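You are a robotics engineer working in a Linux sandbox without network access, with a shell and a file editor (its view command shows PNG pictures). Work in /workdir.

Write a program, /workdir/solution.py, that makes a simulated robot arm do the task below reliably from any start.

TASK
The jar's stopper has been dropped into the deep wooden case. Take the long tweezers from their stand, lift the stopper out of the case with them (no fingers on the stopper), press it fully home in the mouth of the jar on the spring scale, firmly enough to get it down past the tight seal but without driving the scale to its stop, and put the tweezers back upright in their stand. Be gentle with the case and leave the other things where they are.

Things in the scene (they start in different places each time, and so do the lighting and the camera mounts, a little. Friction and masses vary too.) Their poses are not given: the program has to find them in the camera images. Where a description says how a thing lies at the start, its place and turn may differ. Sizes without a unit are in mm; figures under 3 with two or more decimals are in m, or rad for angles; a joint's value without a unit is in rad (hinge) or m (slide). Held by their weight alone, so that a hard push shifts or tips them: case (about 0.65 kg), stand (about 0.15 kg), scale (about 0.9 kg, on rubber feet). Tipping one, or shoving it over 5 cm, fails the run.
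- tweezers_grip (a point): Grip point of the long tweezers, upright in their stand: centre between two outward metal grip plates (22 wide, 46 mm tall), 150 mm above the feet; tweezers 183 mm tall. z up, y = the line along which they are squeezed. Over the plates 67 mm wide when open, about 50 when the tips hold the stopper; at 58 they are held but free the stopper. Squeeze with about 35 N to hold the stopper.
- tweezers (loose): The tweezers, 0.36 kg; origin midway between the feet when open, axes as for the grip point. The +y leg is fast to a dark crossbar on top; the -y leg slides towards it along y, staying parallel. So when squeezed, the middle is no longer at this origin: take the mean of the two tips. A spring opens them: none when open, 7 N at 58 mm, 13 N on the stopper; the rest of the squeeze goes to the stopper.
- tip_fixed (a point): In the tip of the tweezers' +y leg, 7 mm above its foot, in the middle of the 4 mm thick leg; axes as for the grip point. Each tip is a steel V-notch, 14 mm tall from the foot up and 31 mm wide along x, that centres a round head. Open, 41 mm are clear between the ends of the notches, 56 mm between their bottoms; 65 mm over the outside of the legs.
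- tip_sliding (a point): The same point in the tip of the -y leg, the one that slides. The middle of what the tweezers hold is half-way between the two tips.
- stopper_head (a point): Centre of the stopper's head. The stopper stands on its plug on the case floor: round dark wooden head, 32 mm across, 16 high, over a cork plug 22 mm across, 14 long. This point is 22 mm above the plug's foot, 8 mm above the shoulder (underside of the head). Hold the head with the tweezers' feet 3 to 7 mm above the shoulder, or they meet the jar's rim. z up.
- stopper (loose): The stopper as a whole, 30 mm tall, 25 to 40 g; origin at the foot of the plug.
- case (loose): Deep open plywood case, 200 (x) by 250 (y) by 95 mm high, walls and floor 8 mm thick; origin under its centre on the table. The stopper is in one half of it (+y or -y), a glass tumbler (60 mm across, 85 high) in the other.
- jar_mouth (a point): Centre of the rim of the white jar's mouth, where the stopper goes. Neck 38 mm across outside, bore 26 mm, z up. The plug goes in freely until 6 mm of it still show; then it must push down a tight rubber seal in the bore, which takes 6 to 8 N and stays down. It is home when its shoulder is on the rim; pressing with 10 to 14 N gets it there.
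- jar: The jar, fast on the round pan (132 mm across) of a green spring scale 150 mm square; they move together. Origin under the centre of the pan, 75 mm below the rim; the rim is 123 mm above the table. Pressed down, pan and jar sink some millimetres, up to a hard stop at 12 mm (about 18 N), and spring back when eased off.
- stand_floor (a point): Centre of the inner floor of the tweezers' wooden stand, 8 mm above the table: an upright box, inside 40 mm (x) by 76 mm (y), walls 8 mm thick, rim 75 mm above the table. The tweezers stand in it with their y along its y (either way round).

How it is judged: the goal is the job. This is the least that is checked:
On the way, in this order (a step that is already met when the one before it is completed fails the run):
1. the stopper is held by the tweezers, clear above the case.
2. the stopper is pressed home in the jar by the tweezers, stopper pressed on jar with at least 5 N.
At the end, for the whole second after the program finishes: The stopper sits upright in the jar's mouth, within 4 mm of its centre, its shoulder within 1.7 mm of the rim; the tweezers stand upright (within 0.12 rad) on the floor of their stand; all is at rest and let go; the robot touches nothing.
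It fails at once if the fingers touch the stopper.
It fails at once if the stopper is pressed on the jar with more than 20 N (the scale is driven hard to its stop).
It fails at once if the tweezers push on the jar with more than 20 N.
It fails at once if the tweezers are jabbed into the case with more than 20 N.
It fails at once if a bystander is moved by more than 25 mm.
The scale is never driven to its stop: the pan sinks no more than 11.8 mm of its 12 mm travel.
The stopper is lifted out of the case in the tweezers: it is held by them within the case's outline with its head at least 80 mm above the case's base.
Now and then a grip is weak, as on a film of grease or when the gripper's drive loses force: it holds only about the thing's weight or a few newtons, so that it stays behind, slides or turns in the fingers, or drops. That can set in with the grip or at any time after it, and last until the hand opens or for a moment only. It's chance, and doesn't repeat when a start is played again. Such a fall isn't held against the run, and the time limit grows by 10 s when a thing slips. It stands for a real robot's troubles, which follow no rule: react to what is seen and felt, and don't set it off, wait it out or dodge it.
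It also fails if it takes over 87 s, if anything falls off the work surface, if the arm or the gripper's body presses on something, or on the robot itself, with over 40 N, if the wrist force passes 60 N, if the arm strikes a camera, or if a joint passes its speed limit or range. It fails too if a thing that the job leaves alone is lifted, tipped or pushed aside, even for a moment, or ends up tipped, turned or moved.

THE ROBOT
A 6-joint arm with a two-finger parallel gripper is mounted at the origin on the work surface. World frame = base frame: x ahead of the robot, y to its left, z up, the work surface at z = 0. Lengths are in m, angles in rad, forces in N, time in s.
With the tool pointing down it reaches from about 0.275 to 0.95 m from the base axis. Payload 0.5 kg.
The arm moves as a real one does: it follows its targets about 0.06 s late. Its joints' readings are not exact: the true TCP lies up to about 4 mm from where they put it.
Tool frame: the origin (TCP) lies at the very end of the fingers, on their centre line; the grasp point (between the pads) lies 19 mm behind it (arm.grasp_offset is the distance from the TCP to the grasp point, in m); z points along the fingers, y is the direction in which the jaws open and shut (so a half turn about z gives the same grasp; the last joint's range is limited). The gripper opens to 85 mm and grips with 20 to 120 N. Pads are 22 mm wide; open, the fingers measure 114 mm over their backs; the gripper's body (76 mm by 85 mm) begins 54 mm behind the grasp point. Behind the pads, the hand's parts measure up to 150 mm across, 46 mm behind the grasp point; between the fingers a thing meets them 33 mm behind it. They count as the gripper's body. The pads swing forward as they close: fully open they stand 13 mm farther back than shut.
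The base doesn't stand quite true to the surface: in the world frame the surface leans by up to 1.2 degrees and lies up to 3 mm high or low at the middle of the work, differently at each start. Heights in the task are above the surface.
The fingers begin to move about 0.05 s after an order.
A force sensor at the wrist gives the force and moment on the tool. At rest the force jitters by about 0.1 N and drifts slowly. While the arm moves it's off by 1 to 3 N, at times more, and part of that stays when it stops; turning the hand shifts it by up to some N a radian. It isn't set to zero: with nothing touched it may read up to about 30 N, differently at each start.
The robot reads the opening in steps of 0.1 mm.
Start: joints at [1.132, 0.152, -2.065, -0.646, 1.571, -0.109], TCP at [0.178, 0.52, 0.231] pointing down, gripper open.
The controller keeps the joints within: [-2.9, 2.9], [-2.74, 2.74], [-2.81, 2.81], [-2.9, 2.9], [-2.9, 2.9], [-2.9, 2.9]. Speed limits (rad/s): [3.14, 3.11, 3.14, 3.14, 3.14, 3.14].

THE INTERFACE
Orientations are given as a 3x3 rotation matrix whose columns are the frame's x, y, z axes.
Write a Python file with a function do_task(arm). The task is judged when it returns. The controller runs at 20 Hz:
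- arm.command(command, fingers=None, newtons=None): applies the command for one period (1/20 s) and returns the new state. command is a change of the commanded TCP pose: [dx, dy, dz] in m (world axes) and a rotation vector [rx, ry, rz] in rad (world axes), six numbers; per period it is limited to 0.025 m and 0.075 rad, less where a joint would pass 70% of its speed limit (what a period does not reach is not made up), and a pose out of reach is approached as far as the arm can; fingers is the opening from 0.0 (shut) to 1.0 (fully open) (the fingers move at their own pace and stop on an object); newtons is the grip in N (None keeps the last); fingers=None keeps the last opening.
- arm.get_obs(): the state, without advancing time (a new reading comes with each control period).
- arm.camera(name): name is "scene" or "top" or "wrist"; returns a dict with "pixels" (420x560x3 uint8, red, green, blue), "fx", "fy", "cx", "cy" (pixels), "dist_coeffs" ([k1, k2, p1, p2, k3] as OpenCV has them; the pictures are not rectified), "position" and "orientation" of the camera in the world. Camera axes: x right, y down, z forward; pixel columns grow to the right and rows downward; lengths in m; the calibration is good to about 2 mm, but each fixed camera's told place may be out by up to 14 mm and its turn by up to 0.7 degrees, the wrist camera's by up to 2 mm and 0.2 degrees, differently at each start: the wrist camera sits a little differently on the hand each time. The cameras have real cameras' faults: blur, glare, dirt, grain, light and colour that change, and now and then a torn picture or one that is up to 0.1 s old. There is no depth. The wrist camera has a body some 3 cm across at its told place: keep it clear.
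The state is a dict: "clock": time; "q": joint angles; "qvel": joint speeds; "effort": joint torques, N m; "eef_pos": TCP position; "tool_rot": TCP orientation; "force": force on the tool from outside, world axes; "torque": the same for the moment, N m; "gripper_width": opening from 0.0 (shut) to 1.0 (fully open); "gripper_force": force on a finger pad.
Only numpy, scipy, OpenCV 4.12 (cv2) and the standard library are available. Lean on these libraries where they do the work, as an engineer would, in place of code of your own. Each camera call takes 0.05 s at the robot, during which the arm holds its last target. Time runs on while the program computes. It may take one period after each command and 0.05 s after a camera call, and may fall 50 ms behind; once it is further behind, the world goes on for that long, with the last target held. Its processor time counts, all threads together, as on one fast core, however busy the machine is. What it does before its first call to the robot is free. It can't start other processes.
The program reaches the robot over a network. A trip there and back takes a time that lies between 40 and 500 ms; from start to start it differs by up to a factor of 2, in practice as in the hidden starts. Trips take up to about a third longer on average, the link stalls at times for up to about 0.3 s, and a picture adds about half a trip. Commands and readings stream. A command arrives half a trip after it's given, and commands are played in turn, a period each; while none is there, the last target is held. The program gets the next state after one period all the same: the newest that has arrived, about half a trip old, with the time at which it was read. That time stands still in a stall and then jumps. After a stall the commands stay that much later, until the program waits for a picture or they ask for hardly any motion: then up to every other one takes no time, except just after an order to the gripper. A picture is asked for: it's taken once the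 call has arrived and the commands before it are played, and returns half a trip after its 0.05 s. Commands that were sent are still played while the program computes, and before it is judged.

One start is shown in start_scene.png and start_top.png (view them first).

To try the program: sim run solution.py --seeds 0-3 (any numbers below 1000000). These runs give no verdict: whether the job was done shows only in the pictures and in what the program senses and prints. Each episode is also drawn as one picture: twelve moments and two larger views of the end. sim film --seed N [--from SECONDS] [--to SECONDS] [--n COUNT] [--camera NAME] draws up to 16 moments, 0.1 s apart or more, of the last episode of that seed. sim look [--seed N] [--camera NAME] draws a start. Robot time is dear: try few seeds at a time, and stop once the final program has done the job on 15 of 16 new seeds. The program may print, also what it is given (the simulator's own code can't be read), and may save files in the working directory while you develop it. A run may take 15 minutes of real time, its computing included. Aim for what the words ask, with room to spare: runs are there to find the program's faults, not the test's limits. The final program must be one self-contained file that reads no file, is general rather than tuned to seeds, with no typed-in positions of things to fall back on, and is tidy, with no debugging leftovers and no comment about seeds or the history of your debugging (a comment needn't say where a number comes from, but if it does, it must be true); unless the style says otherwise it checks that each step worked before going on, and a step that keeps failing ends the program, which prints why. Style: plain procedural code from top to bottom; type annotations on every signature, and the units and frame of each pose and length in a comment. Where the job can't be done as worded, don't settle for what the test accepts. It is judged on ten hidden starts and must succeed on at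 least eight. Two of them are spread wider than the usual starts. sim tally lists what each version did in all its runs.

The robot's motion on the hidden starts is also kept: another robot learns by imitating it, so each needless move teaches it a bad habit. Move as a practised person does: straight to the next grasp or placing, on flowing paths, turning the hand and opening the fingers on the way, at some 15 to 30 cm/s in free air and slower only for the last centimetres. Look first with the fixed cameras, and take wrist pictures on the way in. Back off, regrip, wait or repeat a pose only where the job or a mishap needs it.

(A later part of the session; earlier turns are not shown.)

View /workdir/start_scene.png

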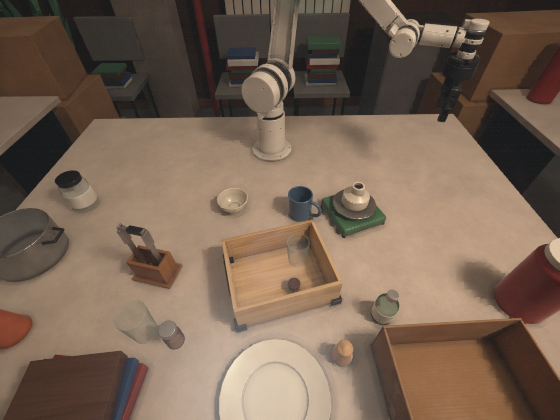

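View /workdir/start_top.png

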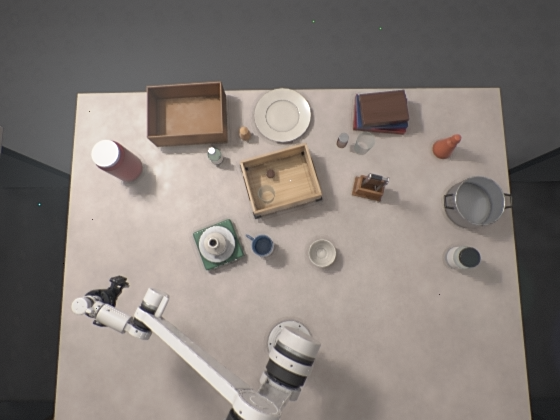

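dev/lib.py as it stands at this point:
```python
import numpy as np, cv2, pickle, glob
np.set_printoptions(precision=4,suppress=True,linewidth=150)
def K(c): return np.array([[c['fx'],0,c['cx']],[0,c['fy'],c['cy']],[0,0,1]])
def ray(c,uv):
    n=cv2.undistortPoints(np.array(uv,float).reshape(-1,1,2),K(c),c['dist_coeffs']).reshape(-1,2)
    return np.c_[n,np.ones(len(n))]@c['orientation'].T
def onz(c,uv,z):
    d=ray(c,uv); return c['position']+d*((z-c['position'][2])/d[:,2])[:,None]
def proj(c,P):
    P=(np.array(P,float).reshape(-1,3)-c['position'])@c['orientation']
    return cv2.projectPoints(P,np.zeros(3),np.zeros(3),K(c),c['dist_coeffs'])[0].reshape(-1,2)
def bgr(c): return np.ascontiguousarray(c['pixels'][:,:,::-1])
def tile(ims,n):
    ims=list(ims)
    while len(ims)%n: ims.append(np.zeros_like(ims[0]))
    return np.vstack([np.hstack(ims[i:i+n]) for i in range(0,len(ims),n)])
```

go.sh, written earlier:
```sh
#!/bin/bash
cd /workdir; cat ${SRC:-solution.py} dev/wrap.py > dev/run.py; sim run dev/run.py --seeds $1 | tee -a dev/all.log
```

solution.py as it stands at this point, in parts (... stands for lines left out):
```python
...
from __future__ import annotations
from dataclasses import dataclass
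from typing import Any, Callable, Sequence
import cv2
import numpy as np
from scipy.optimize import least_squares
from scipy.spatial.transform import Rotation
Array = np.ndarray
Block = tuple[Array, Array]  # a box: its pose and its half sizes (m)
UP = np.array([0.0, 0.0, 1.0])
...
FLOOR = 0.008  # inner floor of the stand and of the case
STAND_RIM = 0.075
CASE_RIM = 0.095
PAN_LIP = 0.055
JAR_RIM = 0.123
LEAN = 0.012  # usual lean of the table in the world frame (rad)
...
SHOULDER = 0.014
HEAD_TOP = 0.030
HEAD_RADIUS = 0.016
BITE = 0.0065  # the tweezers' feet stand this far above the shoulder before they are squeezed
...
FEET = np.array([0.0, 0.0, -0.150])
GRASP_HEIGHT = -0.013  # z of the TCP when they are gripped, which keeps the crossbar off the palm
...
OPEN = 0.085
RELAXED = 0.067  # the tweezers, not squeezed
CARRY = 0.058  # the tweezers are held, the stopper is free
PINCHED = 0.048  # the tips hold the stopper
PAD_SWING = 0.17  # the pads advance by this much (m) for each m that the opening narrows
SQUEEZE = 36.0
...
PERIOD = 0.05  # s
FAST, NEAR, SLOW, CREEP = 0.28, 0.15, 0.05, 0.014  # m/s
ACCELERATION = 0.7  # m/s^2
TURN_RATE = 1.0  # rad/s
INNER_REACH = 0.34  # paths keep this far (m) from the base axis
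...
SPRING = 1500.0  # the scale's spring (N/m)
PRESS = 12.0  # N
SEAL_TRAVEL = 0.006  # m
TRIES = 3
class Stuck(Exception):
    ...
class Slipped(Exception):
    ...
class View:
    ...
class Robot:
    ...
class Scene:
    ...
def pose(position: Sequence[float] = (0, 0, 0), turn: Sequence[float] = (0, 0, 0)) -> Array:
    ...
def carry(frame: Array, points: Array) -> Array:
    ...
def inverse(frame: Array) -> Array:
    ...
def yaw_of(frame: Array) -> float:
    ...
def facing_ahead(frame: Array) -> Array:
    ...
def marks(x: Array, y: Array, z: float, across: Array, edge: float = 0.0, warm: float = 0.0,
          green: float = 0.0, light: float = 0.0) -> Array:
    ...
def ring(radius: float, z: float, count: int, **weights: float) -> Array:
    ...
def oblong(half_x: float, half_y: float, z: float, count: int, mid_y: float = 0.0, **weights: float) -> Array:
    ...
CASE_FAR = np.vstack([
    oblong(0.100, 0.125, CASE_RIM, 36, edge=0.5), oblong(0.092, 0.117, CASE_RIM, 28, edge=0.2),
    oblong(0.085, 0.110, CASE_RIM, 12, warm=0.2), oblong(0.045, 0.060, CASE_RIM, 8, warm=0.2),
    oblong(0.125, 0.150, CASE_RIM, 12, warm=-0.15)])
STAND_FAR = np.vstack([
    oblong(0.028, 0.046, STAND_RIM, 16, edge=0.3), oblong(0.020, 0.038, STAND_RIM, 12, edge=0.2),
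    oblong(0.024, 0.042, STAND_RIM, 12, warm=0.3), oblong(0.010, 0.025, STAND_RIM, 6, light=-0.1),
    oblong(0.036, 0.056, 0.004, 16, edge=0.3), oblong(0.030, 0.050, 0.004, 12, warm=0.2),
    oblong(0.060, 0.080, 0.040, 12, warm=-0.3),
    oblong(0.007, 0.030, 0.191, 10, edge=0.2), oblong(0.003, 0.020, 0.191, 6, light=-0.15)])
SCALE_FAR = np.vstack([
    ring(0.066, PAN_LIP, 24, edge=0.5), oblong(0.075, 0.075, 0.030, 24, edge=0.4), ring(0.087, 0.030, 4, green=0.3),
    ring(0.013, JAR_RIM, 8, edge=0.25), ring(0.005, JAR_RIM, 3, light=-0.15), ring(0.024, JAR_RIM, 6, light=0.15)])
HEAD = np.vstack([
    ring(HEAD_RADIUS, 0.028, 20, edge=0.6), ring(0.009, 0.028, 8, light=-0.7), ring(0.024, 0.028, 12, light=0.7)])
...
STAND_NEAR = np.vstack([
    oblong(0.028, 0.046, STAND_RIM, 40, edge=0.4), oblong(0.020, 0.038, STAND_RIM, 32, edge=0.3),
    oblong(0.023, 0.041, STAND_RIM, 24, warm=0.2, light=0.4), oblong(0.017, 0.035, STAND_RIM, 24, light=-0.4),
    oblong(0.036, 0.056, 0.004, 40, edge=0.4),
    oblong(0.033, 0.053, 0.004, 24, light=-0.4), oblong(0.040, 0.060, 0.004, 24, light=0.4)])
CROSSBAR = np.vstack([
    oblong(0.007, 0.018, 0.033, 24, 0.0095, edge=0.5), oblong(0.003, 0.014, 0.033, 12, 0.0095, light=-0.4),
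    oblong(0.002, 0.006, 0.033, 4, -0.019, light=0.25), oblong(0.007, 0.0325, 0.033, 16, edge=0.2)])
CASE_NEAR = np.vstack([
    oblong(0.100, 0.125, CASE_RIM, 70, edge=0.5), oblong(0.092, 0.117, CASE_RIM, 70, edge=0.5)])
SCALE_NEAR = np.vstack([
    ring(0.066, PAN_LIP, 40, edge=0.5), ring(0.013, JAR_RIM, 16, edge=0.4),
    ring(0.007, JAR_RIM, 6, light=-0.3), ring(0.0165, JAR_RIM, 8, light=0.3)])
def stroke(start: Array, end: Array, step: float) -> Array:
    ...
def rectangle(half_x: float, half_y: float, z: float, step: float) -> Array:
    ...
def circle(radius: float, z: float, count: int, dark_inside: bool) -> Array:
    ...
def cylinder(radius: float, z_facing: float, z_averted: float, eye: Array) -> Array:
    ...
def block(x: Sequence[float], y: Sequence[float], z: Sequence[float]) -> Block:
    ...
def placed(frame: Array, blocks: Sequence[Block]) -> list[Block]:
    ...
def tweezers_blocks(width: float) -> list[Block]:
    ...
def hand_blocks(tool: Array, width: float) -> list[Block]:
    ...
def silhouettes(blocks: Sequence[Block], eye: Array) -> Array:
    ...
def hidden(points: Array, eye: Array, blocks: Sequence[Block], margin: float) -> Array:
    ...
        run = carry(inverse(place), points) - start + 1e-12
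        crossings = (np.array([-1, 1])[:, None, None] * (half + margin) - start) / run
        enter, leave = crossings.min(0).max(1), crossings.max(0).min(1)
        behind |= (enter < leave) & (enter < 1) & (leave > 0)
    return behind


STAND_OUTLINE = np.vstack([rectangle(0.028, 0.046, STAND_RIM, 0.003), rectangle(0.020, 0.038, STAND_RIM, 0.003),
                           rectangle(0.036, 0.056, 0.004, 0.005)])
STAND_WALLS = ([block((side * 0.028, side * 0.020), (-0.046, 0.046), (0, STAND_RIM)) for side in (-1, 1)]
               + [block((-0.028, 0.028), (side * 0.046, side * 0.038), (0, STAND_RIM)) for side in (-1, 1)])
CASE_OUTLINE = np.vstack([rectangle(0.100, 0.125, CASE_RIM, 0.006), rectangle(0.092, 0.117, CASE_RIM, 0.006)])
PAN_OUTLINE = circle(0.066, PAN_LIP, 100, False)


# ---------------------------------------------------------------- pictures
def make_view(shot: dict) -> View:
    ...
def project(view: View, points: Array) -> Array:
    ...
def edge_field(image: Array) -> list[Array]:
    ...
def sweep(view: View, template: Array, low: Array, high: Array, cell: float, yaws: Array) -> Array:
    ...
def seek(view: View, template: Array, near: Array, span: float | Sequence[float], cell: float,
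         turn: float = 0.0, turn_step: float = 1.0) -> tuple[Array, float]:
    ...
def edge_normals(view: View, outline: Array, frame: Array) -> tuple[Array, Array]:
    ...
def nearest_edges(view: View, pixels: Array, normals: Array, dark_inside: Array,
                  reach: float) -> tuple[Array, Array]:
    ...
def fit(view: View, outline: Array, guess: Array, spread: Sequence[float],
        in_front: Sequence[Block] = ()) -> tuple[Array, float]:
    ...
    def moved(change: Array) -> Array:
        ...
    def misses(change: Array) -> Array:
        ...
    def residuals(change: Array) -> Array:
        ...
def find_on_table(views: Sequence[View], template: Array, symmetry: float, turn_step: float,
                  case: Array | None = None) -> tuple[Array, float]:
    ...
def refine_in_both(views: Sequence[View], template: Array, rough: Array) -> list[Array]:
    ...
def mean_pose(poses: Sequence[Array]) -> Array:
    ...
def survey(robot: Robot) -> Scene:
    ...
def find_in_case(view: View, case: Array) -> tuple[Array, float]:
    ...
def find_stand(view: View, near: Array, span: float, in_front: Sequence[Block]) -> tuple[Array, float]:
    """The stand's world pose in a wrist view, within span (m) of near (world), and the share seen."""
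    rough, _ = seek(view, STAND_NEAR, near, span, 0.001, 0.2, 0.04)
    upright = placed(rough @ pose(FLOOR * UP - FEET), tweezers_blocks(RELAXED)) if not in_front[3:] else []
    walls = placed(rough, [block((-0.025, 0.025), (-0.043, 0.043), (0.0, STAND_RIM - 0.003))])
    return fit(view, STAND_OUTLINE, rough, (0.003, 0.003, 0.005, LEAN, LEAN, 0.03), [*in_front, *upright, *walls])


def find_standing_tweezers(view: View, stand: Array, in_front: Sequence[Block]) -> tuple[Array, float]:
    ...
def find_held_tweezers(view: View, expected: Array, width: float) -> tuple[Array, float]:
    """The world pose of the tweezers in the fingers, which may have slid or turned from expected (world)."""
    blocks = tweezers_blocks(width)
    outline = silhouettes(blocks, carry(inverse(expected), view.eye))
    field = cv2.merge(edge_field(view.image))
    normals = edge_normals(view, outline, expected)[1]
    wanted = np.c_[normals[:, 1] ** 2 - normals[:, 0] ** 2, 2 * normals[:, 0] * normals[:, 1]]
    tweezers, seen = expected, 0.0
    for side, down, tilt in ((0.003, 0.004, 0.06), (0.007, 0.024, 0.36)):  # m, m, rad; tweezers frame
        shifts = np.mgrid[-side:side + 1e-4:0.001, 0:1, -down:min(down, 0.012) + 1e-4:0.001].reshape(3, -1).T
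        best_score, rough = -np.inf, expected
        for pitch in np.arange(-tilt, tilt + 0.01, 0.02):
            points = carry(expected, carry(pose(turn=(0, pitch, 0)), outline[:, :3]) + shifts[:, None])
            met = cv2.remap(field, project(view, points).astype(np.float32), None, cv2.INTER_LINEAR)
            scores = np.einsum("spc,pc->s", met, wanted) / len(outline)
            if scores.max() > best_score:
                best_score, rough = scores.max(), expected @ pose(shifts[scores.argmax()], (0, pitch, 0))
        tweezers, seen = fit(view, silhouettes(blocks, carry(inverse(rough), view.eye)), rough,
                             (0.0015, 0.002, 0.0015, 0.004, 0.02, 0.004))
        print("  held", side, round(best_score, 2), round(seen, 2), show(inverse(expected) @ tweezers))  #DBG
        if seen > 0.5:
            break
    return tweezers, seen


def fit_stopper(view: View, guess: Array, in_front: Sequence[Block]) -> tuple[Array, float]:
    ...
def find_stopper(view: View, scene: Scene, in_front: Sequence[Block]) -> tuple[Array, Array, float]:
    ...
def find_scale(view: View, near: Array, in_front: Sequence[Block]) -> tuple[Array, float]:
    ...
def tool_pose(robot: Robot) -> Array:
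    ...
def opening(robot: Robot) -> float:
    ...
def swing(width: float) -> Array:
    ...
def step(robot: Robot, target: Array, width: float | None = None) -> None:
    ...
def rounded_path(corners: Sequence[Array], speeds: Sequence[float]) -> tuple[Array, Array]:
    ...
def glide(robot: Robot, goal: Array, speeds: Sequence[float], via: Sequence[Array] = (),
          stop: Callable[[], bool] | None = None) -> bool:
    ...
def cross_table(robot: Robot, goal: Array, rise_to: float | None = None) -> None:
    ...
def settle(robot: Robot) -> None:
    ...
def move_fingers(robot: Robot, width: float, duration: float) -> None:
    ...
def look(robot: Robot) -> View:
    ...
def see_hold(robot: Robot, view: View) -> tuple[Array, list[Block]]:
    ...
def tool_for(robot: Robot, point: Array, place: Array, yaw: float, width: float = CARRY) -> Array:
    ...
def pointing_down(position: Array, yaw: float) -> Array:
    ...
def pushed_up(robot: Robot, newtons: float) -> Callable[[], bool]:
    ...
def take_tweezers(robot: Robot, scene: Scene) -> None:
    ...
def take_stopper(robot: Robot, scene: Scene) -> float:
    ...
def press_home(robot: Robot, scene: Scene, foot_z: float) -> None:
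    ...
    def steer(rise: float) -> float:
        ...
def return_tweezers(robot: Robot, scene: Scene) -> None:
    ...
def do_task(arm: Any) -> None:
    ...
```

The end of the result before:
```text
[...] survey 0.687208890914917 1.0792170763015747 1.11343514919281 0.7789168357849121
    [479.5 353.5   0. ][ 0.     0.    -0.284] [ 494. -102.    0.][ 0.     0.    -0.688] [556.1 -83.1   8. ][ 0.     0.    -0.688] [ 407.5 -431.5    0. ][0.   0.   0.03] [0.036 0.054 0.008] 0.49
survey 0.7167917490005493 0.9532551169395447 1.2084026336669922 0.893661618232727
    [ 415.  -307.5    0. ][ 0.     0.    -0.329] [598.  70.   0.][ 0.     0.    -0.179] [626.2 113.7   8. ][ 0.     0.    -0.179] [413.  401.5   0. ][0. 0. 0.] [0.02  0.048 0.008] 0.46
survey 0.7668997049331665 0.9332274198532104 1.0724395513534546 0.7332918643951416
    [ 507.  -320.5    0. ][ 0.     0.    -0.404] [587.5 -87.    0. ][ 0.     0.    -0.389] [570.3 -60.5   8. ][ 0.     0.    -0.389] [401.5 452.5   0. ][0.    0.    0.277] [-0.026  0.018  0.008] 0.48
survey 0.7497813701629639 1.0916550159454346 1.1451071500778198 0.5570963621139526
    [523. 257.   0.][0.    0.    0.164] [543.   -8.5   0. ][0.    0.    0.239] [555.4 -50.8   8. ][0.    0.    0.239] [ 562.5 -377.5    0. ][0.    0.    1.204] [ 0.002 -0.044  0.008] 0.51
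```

```bash
cd /workdir; dev/go.sh 1-2
```

```text
seed 1: ran (11.46 s, 0.72 s of it while the program computed)
  peaks (forces smoothed over 0.04 s; joint_speed as a share of its limit): {'wrist_N': 9.72, 'joint_speed': 0.26}
  printed:
    survey 0.7837631702423096 1.0410332679748535 1.1074470281600952 0.915729284286499
    stand [ 413.5 -322.5    0. ][ 0.     0.    -0.045] [ 406.6 -334.7    2.4][-0.01  -0.008 -0.067] 0.95 [  3.1   0.2 158.1][ 0.002  0.027 -0.011] 0.8
      held 0.003 0.23 0.41 [-1.4  0.9 -3. ][-0.003  0.024 -0.001]
      held 0.007 0.24 0.46 [-2.3  0.8 -3.6][-0.002  0.024  0.001]
      case 1.01 0.59 0.94 [516.  -82.2   0. ][-0.002  0.007  0.126]
    stopper [ 543.9 -113.6   10.4][0.    0.    0.135] [ 548.4 -112.7    7.9][-0.     0.     0.135] 0.9
    Stopped: the tips met something on the way down to the stopper
    LOG /workdir/dev/data/r_219252444.pkl clock 9.9083
seed 2: ran (25.19 s, 0.56 s of it while the program computed)
  peaks (forces smoothed over 0.04 s; joint_speed as a share of its limit): {'wrist_N': 10.51, 'joint_speed': 0.26}
  printed:
    survey 0.7623095512390137 0.9516050219535828 1.1696789264678955 0.7477824091911316
    stand [ 360.  -312.5    0. ][ 0.     0.    -0.314] [ 350.5 -325.3   -4.2][-0.001 -0.022 -0.352] 0.99 [  2.4  -0.2 157.6][ 0.     0.027 -0.01 ] 0.83
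      held 0.003 0.51 0.79 [ 0.3  0.2 -1.1][-0.006  0.005  0.   ]
      case 0.87 0.61 0.93 [475.7 -94.8  -1.7][-0.002 -0.004 -0.28 ]
    stopper [ 511.8 -100.3    3.8][ 0.     0.    -0.269] [515.8 -94.2   6.4][-0.     0.    -0.269] 1.0
    pinch 0.04778114754098361 37.31255114078522 [ 0.2 -0.9 -0.3][ 0.     0.002 -0.   ]
      held 0.003 0.59 0.72 [ 1.7 -0.1  1.9][0.001 0.007 0.   ]
      scale 1.11 1.0 0.9 [508.2 345.5  -0.7][-0.    -0.     1.279] [507.2 345.2  -0.7][-0.    -0.     1.279]
    jar [504.1 346.8  -1.6][0.    0.    1.279] 0.9 [   0.4    0.1 -169.1][-0.  0.  0.] 0.67
       13.98 [ 2.5  1.6 13.1] [0. 0. 0.] 47.7
       14.03 [ 1.7  1.1 11.6] [-0.4 -0.4 -0.4] 47.7
       14.07 [ 1.1  0.8 10.7] [ 0.1 -0.2  0. ] 47.7
       14.12 [ 0.9  0.6 10.1] [ 0.2 -0.2  0.1] 47.7
       14.18 [0.7 0.5 9.5] [ 0.3 -0.1  0.4] 47.7
       14.22 [0.4 0.4 8.7] [-0.2 -0.2  0.4] 47.7
       14.28 [0.  0.2 7.4] [-0.  -0.1  0.1] 47.7
       14.32 [-0.2  0.   6.3] [ 0.2  0.2 -0.1] 47.7
       14.38 [-0.5 -0.1  5. ] [ 0.2 -0.5  0. ] 47.7
       14.43 [-0.6 -0.2  3.6] [ 0.  -0.5  0. ] 47.7
       14.47 [-0.5 -0.2  2.7] [ 0.1 -0.4  0.2] 47.7
       14.53 [-0.4 -0.3  1.5] [-0.2 -0.3 -0.2] 47.7
       14.58 [-0.3 -0.4  0.4] [-0.3  0.3  0.2] 47.7
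       14.62 [-0.2 -0.4 -0.4] [-0.2 -0.   1. ] 47.7
       14.68 [-0.  -0.3 -1.5] [-0.7 -0.8  2.3] 47.7
       14.73 [ 0.1 -0.3 -2.3] [-1.4 -1.2  3.6] 47.7
       14.78 [ 0.3 -0.3 -3.1] [-2.  -1.5  4.6] 47.7
       14.83 [ 0.4 -0.2 -3.9] [-2.5 -2.   5.8] 47.7
       14.88 [ 0.5 -0.2 -4.5] [-2.4 -2.3  6.2] 47.7
       14.93 [ 0.6 -0.1 -5.4] [-3.  -2.1  6.7] 47.7
       14.98 [ 0.6 -0.1 -6.6] [-2.9 -2.   7.1] 47.7
       15.03 [ 0.6 -0.1 -7.5] [-2.8 -2.1  7.2] 47.7
       15.07 [ 0.6 -0.1 -8.6] [-2.4 -1.6  7.5] 47.7
       15.12 [ 0.6 -0.1 -9.6] [-2.5 -1.4  7.9] 47.7
       15.18 [  0.5  -0.1 -10.6] [-2.6 -1.1  7.7] 47.7
       15.22 [  0.5  -0.1 -11.6] [-2.2 -1.4  8.7] 47.7
       15.28 [  0.6  -0.1 -12.5] [-2.8 -1.8  9.8] 47.7
       15.32 [  0.7  -0.1 -13.3] [-3.  -1.8 11.1] 47.7
       15.38 [  0.7  -0.1 -13.9] [-2.8 -1.6 10.8] 47.7
       15.43 [  0.6  -0.1 -14.2] [-2.4 -1.7 10.6] 47.7
       15.47 [  0.7  -0.1 -14.2] [-2.8 -2.1 11.1] 47.7
       15.53 [  0.7  -0.1 -14.4] [-3.  -2.3 11.3] 47.7
       15.57 [  0.7  -0.1 -14.7] [-3.  -1.9 11.5] 47.7
       15.63 [  0.7  -0.1 -14.9] [-3.  -1.8 11.6] 47.7
       15.68 [  0.7  -0.1 -14.9] [-2.7 -1.9 11.7] 47.7
       15.72 [  0.7  -0.1 -14.9] [-2.9 -2.  11.8] 47.7
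       15.78 [  0.7  -0.1 -14.9] [-2.7 -1.8 11.7] 47.7
       15.82 [  0.7  -0.1 -15. ] [-2.7 -1.7 11.9] 47.7
       15.88 [  0.7  -0.1 -15. ] [-2.7 -1.7 11.7] 47.7
       15.93 [  0.6  -0.1 -15. ] [-2.3 -1.5 12.1] 47.7
       15.98 [  0.1  -0.3 -15.2] [-0.7  0.  10.8] 47.7
       16.03 [ -0.2  -0.4 -15.3] [ 0.4  0.9 10.4] 47.7
       16.07 [ -0.6  -0.5 -15.3] [1.1 1.8 9.4] 47.7
       16.12 [ -0.7  -0.5 -14.7] [1.5 1.9 8.6] 47.7
       16.18 [ -0.9  -0.6 -13.7] [2.4 2.6 7. ] 47.7
       16.23 [ -1.2  -0.7 -12.8] [2.8 2.1 6. ] 47.7
    press: first contact 4.518005595736214e-05 home -0.007113284030939803
       16.28 [ -1.7  -1.  -11.4] [3.6 2.3 3.7] 47.7
       16.32 [ -1.9  -1.1 -10.3] [3.9 2.5 2.6] 47.7
      held 0.003 0.6 0.72 [-1.5  0.  -1.7][-0.002 -0.004  0.   ]
    stand again [ 348.1 -324.4   -4.6][-0.001 -0.02  -0.362] 0.98
    placed at [ 0.0001 -0.0005  0.0008]
    end [ 348.4 -324.2   -5. ][-0.001 -0.022 -0.364] 0.96 [  4.4  10.3 158.1][-0.021 -0.022 -3.136] 0.4
    LOG /workdir/dev/data/r_219276797.pkl clock 23.6333
seed 1 drawn, picture: /workdir/pics/film_18_1.png
seed 2 drawn, picture: /workdir/pics/film_18_2.png
2 run
```

```bash
cd /workdir/dev; cat > pics.py <<'E'
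from lib import *
import sys
ims=[]
for f in sys.argv[1:]:
    P,L=pickle.load(open(f if '/' in f else 'data/r_%s.pkl'%f,'rb'))
    for n,c,o in P[2:]:
        im=bgr(c);cv2.putText(im,'%s %.1f'%(f[-8:],o['clock']),(5,20),0,.6,(255,0,0),2);ims.append(im)
cv2.imwrite('../m.png',tile(ims,4))
E
python3 pics.py 219252444 219276797
```

View /workdir/m.png

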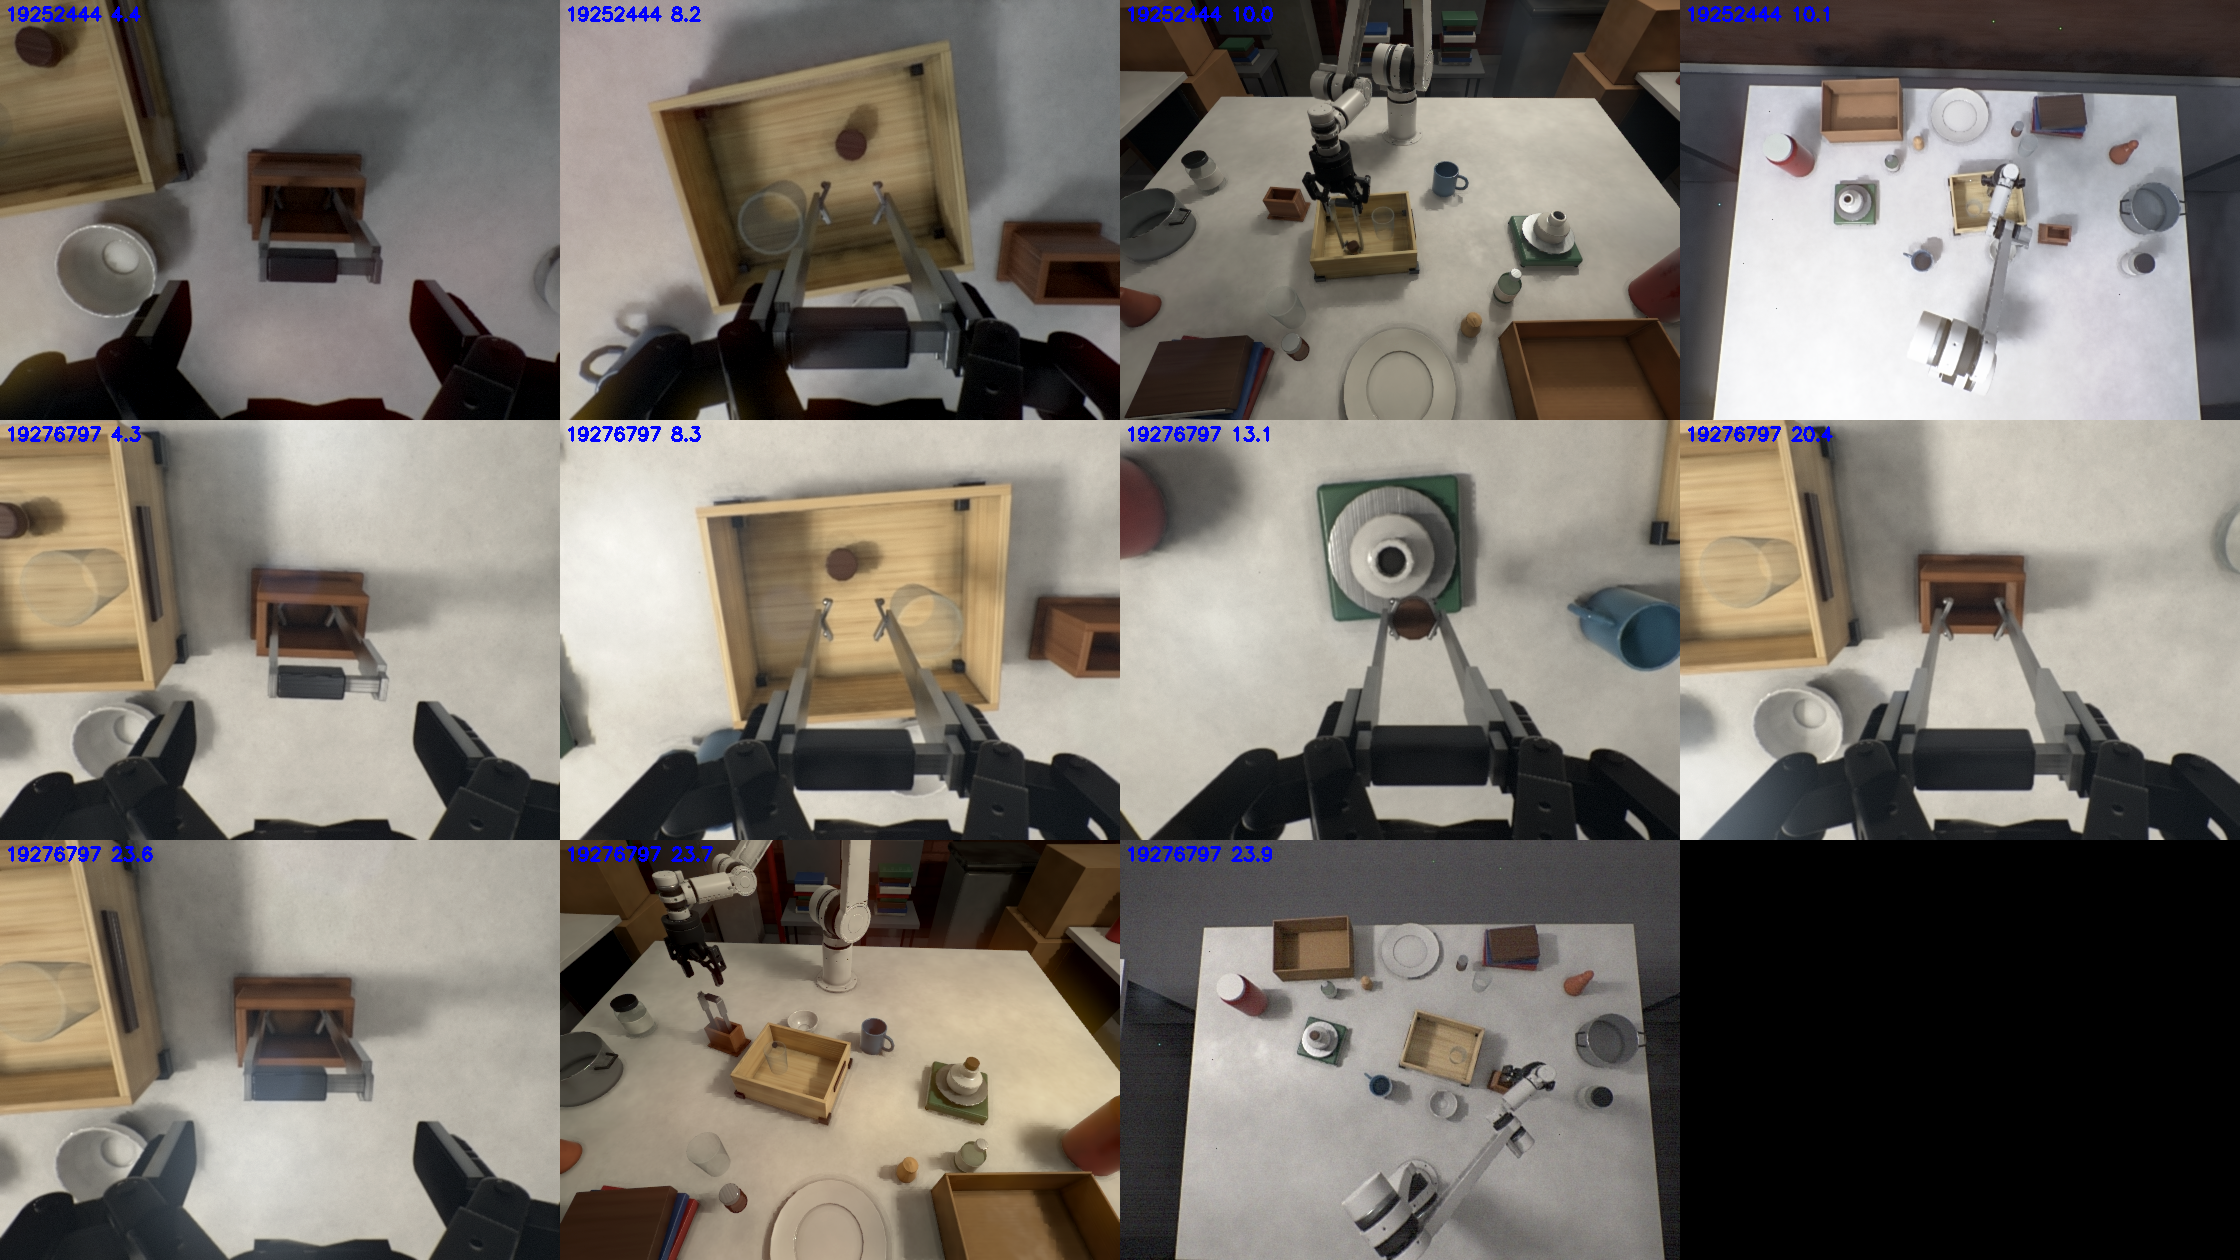

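```bash
cd /workdir; python3 - <<'E'
import re
s=open('solution.py').read()
s=s.replace('''STAND_OUTLINE = np.vstack([rectangle(0.028, 0.046, STAND_RIM, 0.003), rectangle(0.020, 0.038, STAND_RIM, 0.003),
                           rectangle(0.036, 0.056, 0.004, 0.005)])
''','''STAND_OUTLINE = np.vstack([rectangle(0.028, 0.046, STAND_RIM, 0.003), rectangle(0.020, 0.038, STAND_RIM, 0.003)])
STAND_BASE = block((-0.036, 0.036), (-0.056, 0.056), (0.0, 0.004))
''')
s=s.replace('''    return fit(view, STAND_OUTLINE, rough, (''','''    outline = np.vstack([STAND_OUTLINE, silhouettes([STAND_BASE], carry(inverse(rough), view.eye))[::2]])
    return fit(view, outline, rough, (''')
s=s.replace("np.mgrid[-side:side + 1e-4:0.001, 0:1, -down","np.mgrid[-side:side + 1e-4:0.001, -0.003:0.0031:0.001, -down")
open('solution.py','w').write(s)
E
cd dev; cat > ov.py <<'E'
from lib import *
import importlib,os
os.system('cat ../solution.py wrap.py > run.py')
import run as S
REC=[]
_fit=S.fit
def fit(view,outline,guess,spread,in_front=()):
    F,q=_fit(view,outline,guess,spread,in_front)
    pts=S.carry(F,outline[:,:3]);ol=outline[~S.hidden(pts,view.eye,in_front,.002)]
    if len(ol):
        px,n=S.edge_normals(view,ol,F);fd,tr=S.nearest_edges(view,px,n,ol[:,6],1.5)
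        REC.append((px,(tr>0)&(np.linalg.norm(fd-px,axis=1)<1)))
    return F,q
S.fit=fit
def draw(c,x0,y0,w,h,f,last=None):
    im=cv2.undistort(bgr(c),K(c),c['dist_coeffs']);im=cv2.resize(im[y0:y0+h,x0:x0+w],None,fx=f,fy=f,interpolation=cv2.INTER_CUBIC)
    for uv,g in (REC if last is None else REC[-last:]):
        for u,k in zip(uv,g): cv2.circle(im,tuple(np.round((u-[x0,y0]+.5)*f-.5).astype(int).tolist()),1,(0,230,0) if k else (0,0,255),-1)
    REC.clear();return im
def tool(o):
    T=np.eye(4);T[:3,:3]=o['tool_rot'];T[:3,3]=o['eef_pos'];return T
def load(f): return pickle.load(open('data/r_%s.pkl'%f,'rb'))
NOM=S.pose((0,0,-.013),(np.pi,0,0))
E
cat > t7.py <<'E'
from ov import *
ims=[]
for f,idx in(('219252444',[3]),('219276797',[3,4,5])):
    P,L=load(f)
    for i in idx:
        n,c,o=P[i];v=S.make_view(c);w=o['gripper_width']*.085
        S.find_held_tweezers(v,tool(o)@S.swing(w)@NOM,w);ims.append(draw(c,200,165,210,215,4,1))
cv2.imwrite('../m.png',tile(ims,2))
P,L=load('219252444')
for c,f,o in L[-14:]: print(o['clock'],o['eef_pos'],o['force'])
E
python3 t7.py
```

View /workdir/m.png

```text
  held 0.003 0.47 0.68 [ 0.8  1.7 -0.6][-0.001  0.03  -0.   ]
  held 0.003 0.54 0.79 [ 0.5  0.2 -0.8][-0.002  0.011 -0.   ]
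  held 0.003 0.57 0.72 [2.  0.2 0.7][-0.     0.015  0.   ]
  held 0.003 0.58 0.74 [ 0.5  0.2 -0.7][-0.003  0.013  0.   ]
9.2583 [ 0.5556 -0.1145  0.2291] [  2.1115 -10.4749  -7.7313]
9.3 [ 0.5553 -0.1143  0.2227] [  1.7429 -10.0949  -8.296 ]
9.3583 [ 0.5548 -0.1141  0.2138] [  0.8894 -11.1578  -8.4083]
9.4 [ 0.5547 -0.1141  0.2076] [  0.8736 -10.2787  -9.1561]
9.4583 [ 0.5545 -0.1141  0.1995] [  0.9862 -10.0119  -9.3947]
9.5083 [ 0.5543 -0.114   0.1936] [  1.1165 -10.6343  -9.2158]
9.55 [ 0.5539 -0.1138  0.1897] [  1.6382 -10.137   -8.8473]
9.6083 [ 0.5533 -0.1136  0.1858] [  0.9542 -10.2881  -8.7909]
9.6583 [ 0.553  -0.1135  0.1835] [  1.1653 -10.8975  -8.4257]
9.7 [ 0.5529 -0.1134  0.1819] [  1.5141 -10.6227  -7.9503]
9.7583 [ 0.5527 -0.1134  0.1794] [  1.3319 -10.6741  -7.7775]
9.8083 [ 0.5525 -0.1133  0.1769] [  1.585  -10.979   -7.6302]
9.8583 [ 0.5522 -0.1132  0.1743] [  0.8378 -11.4964  -5.5814]
9.9083 [ 0.5529 -0.1138  0.173 ] [  0.6225 -13.5293  -2.1544]
```

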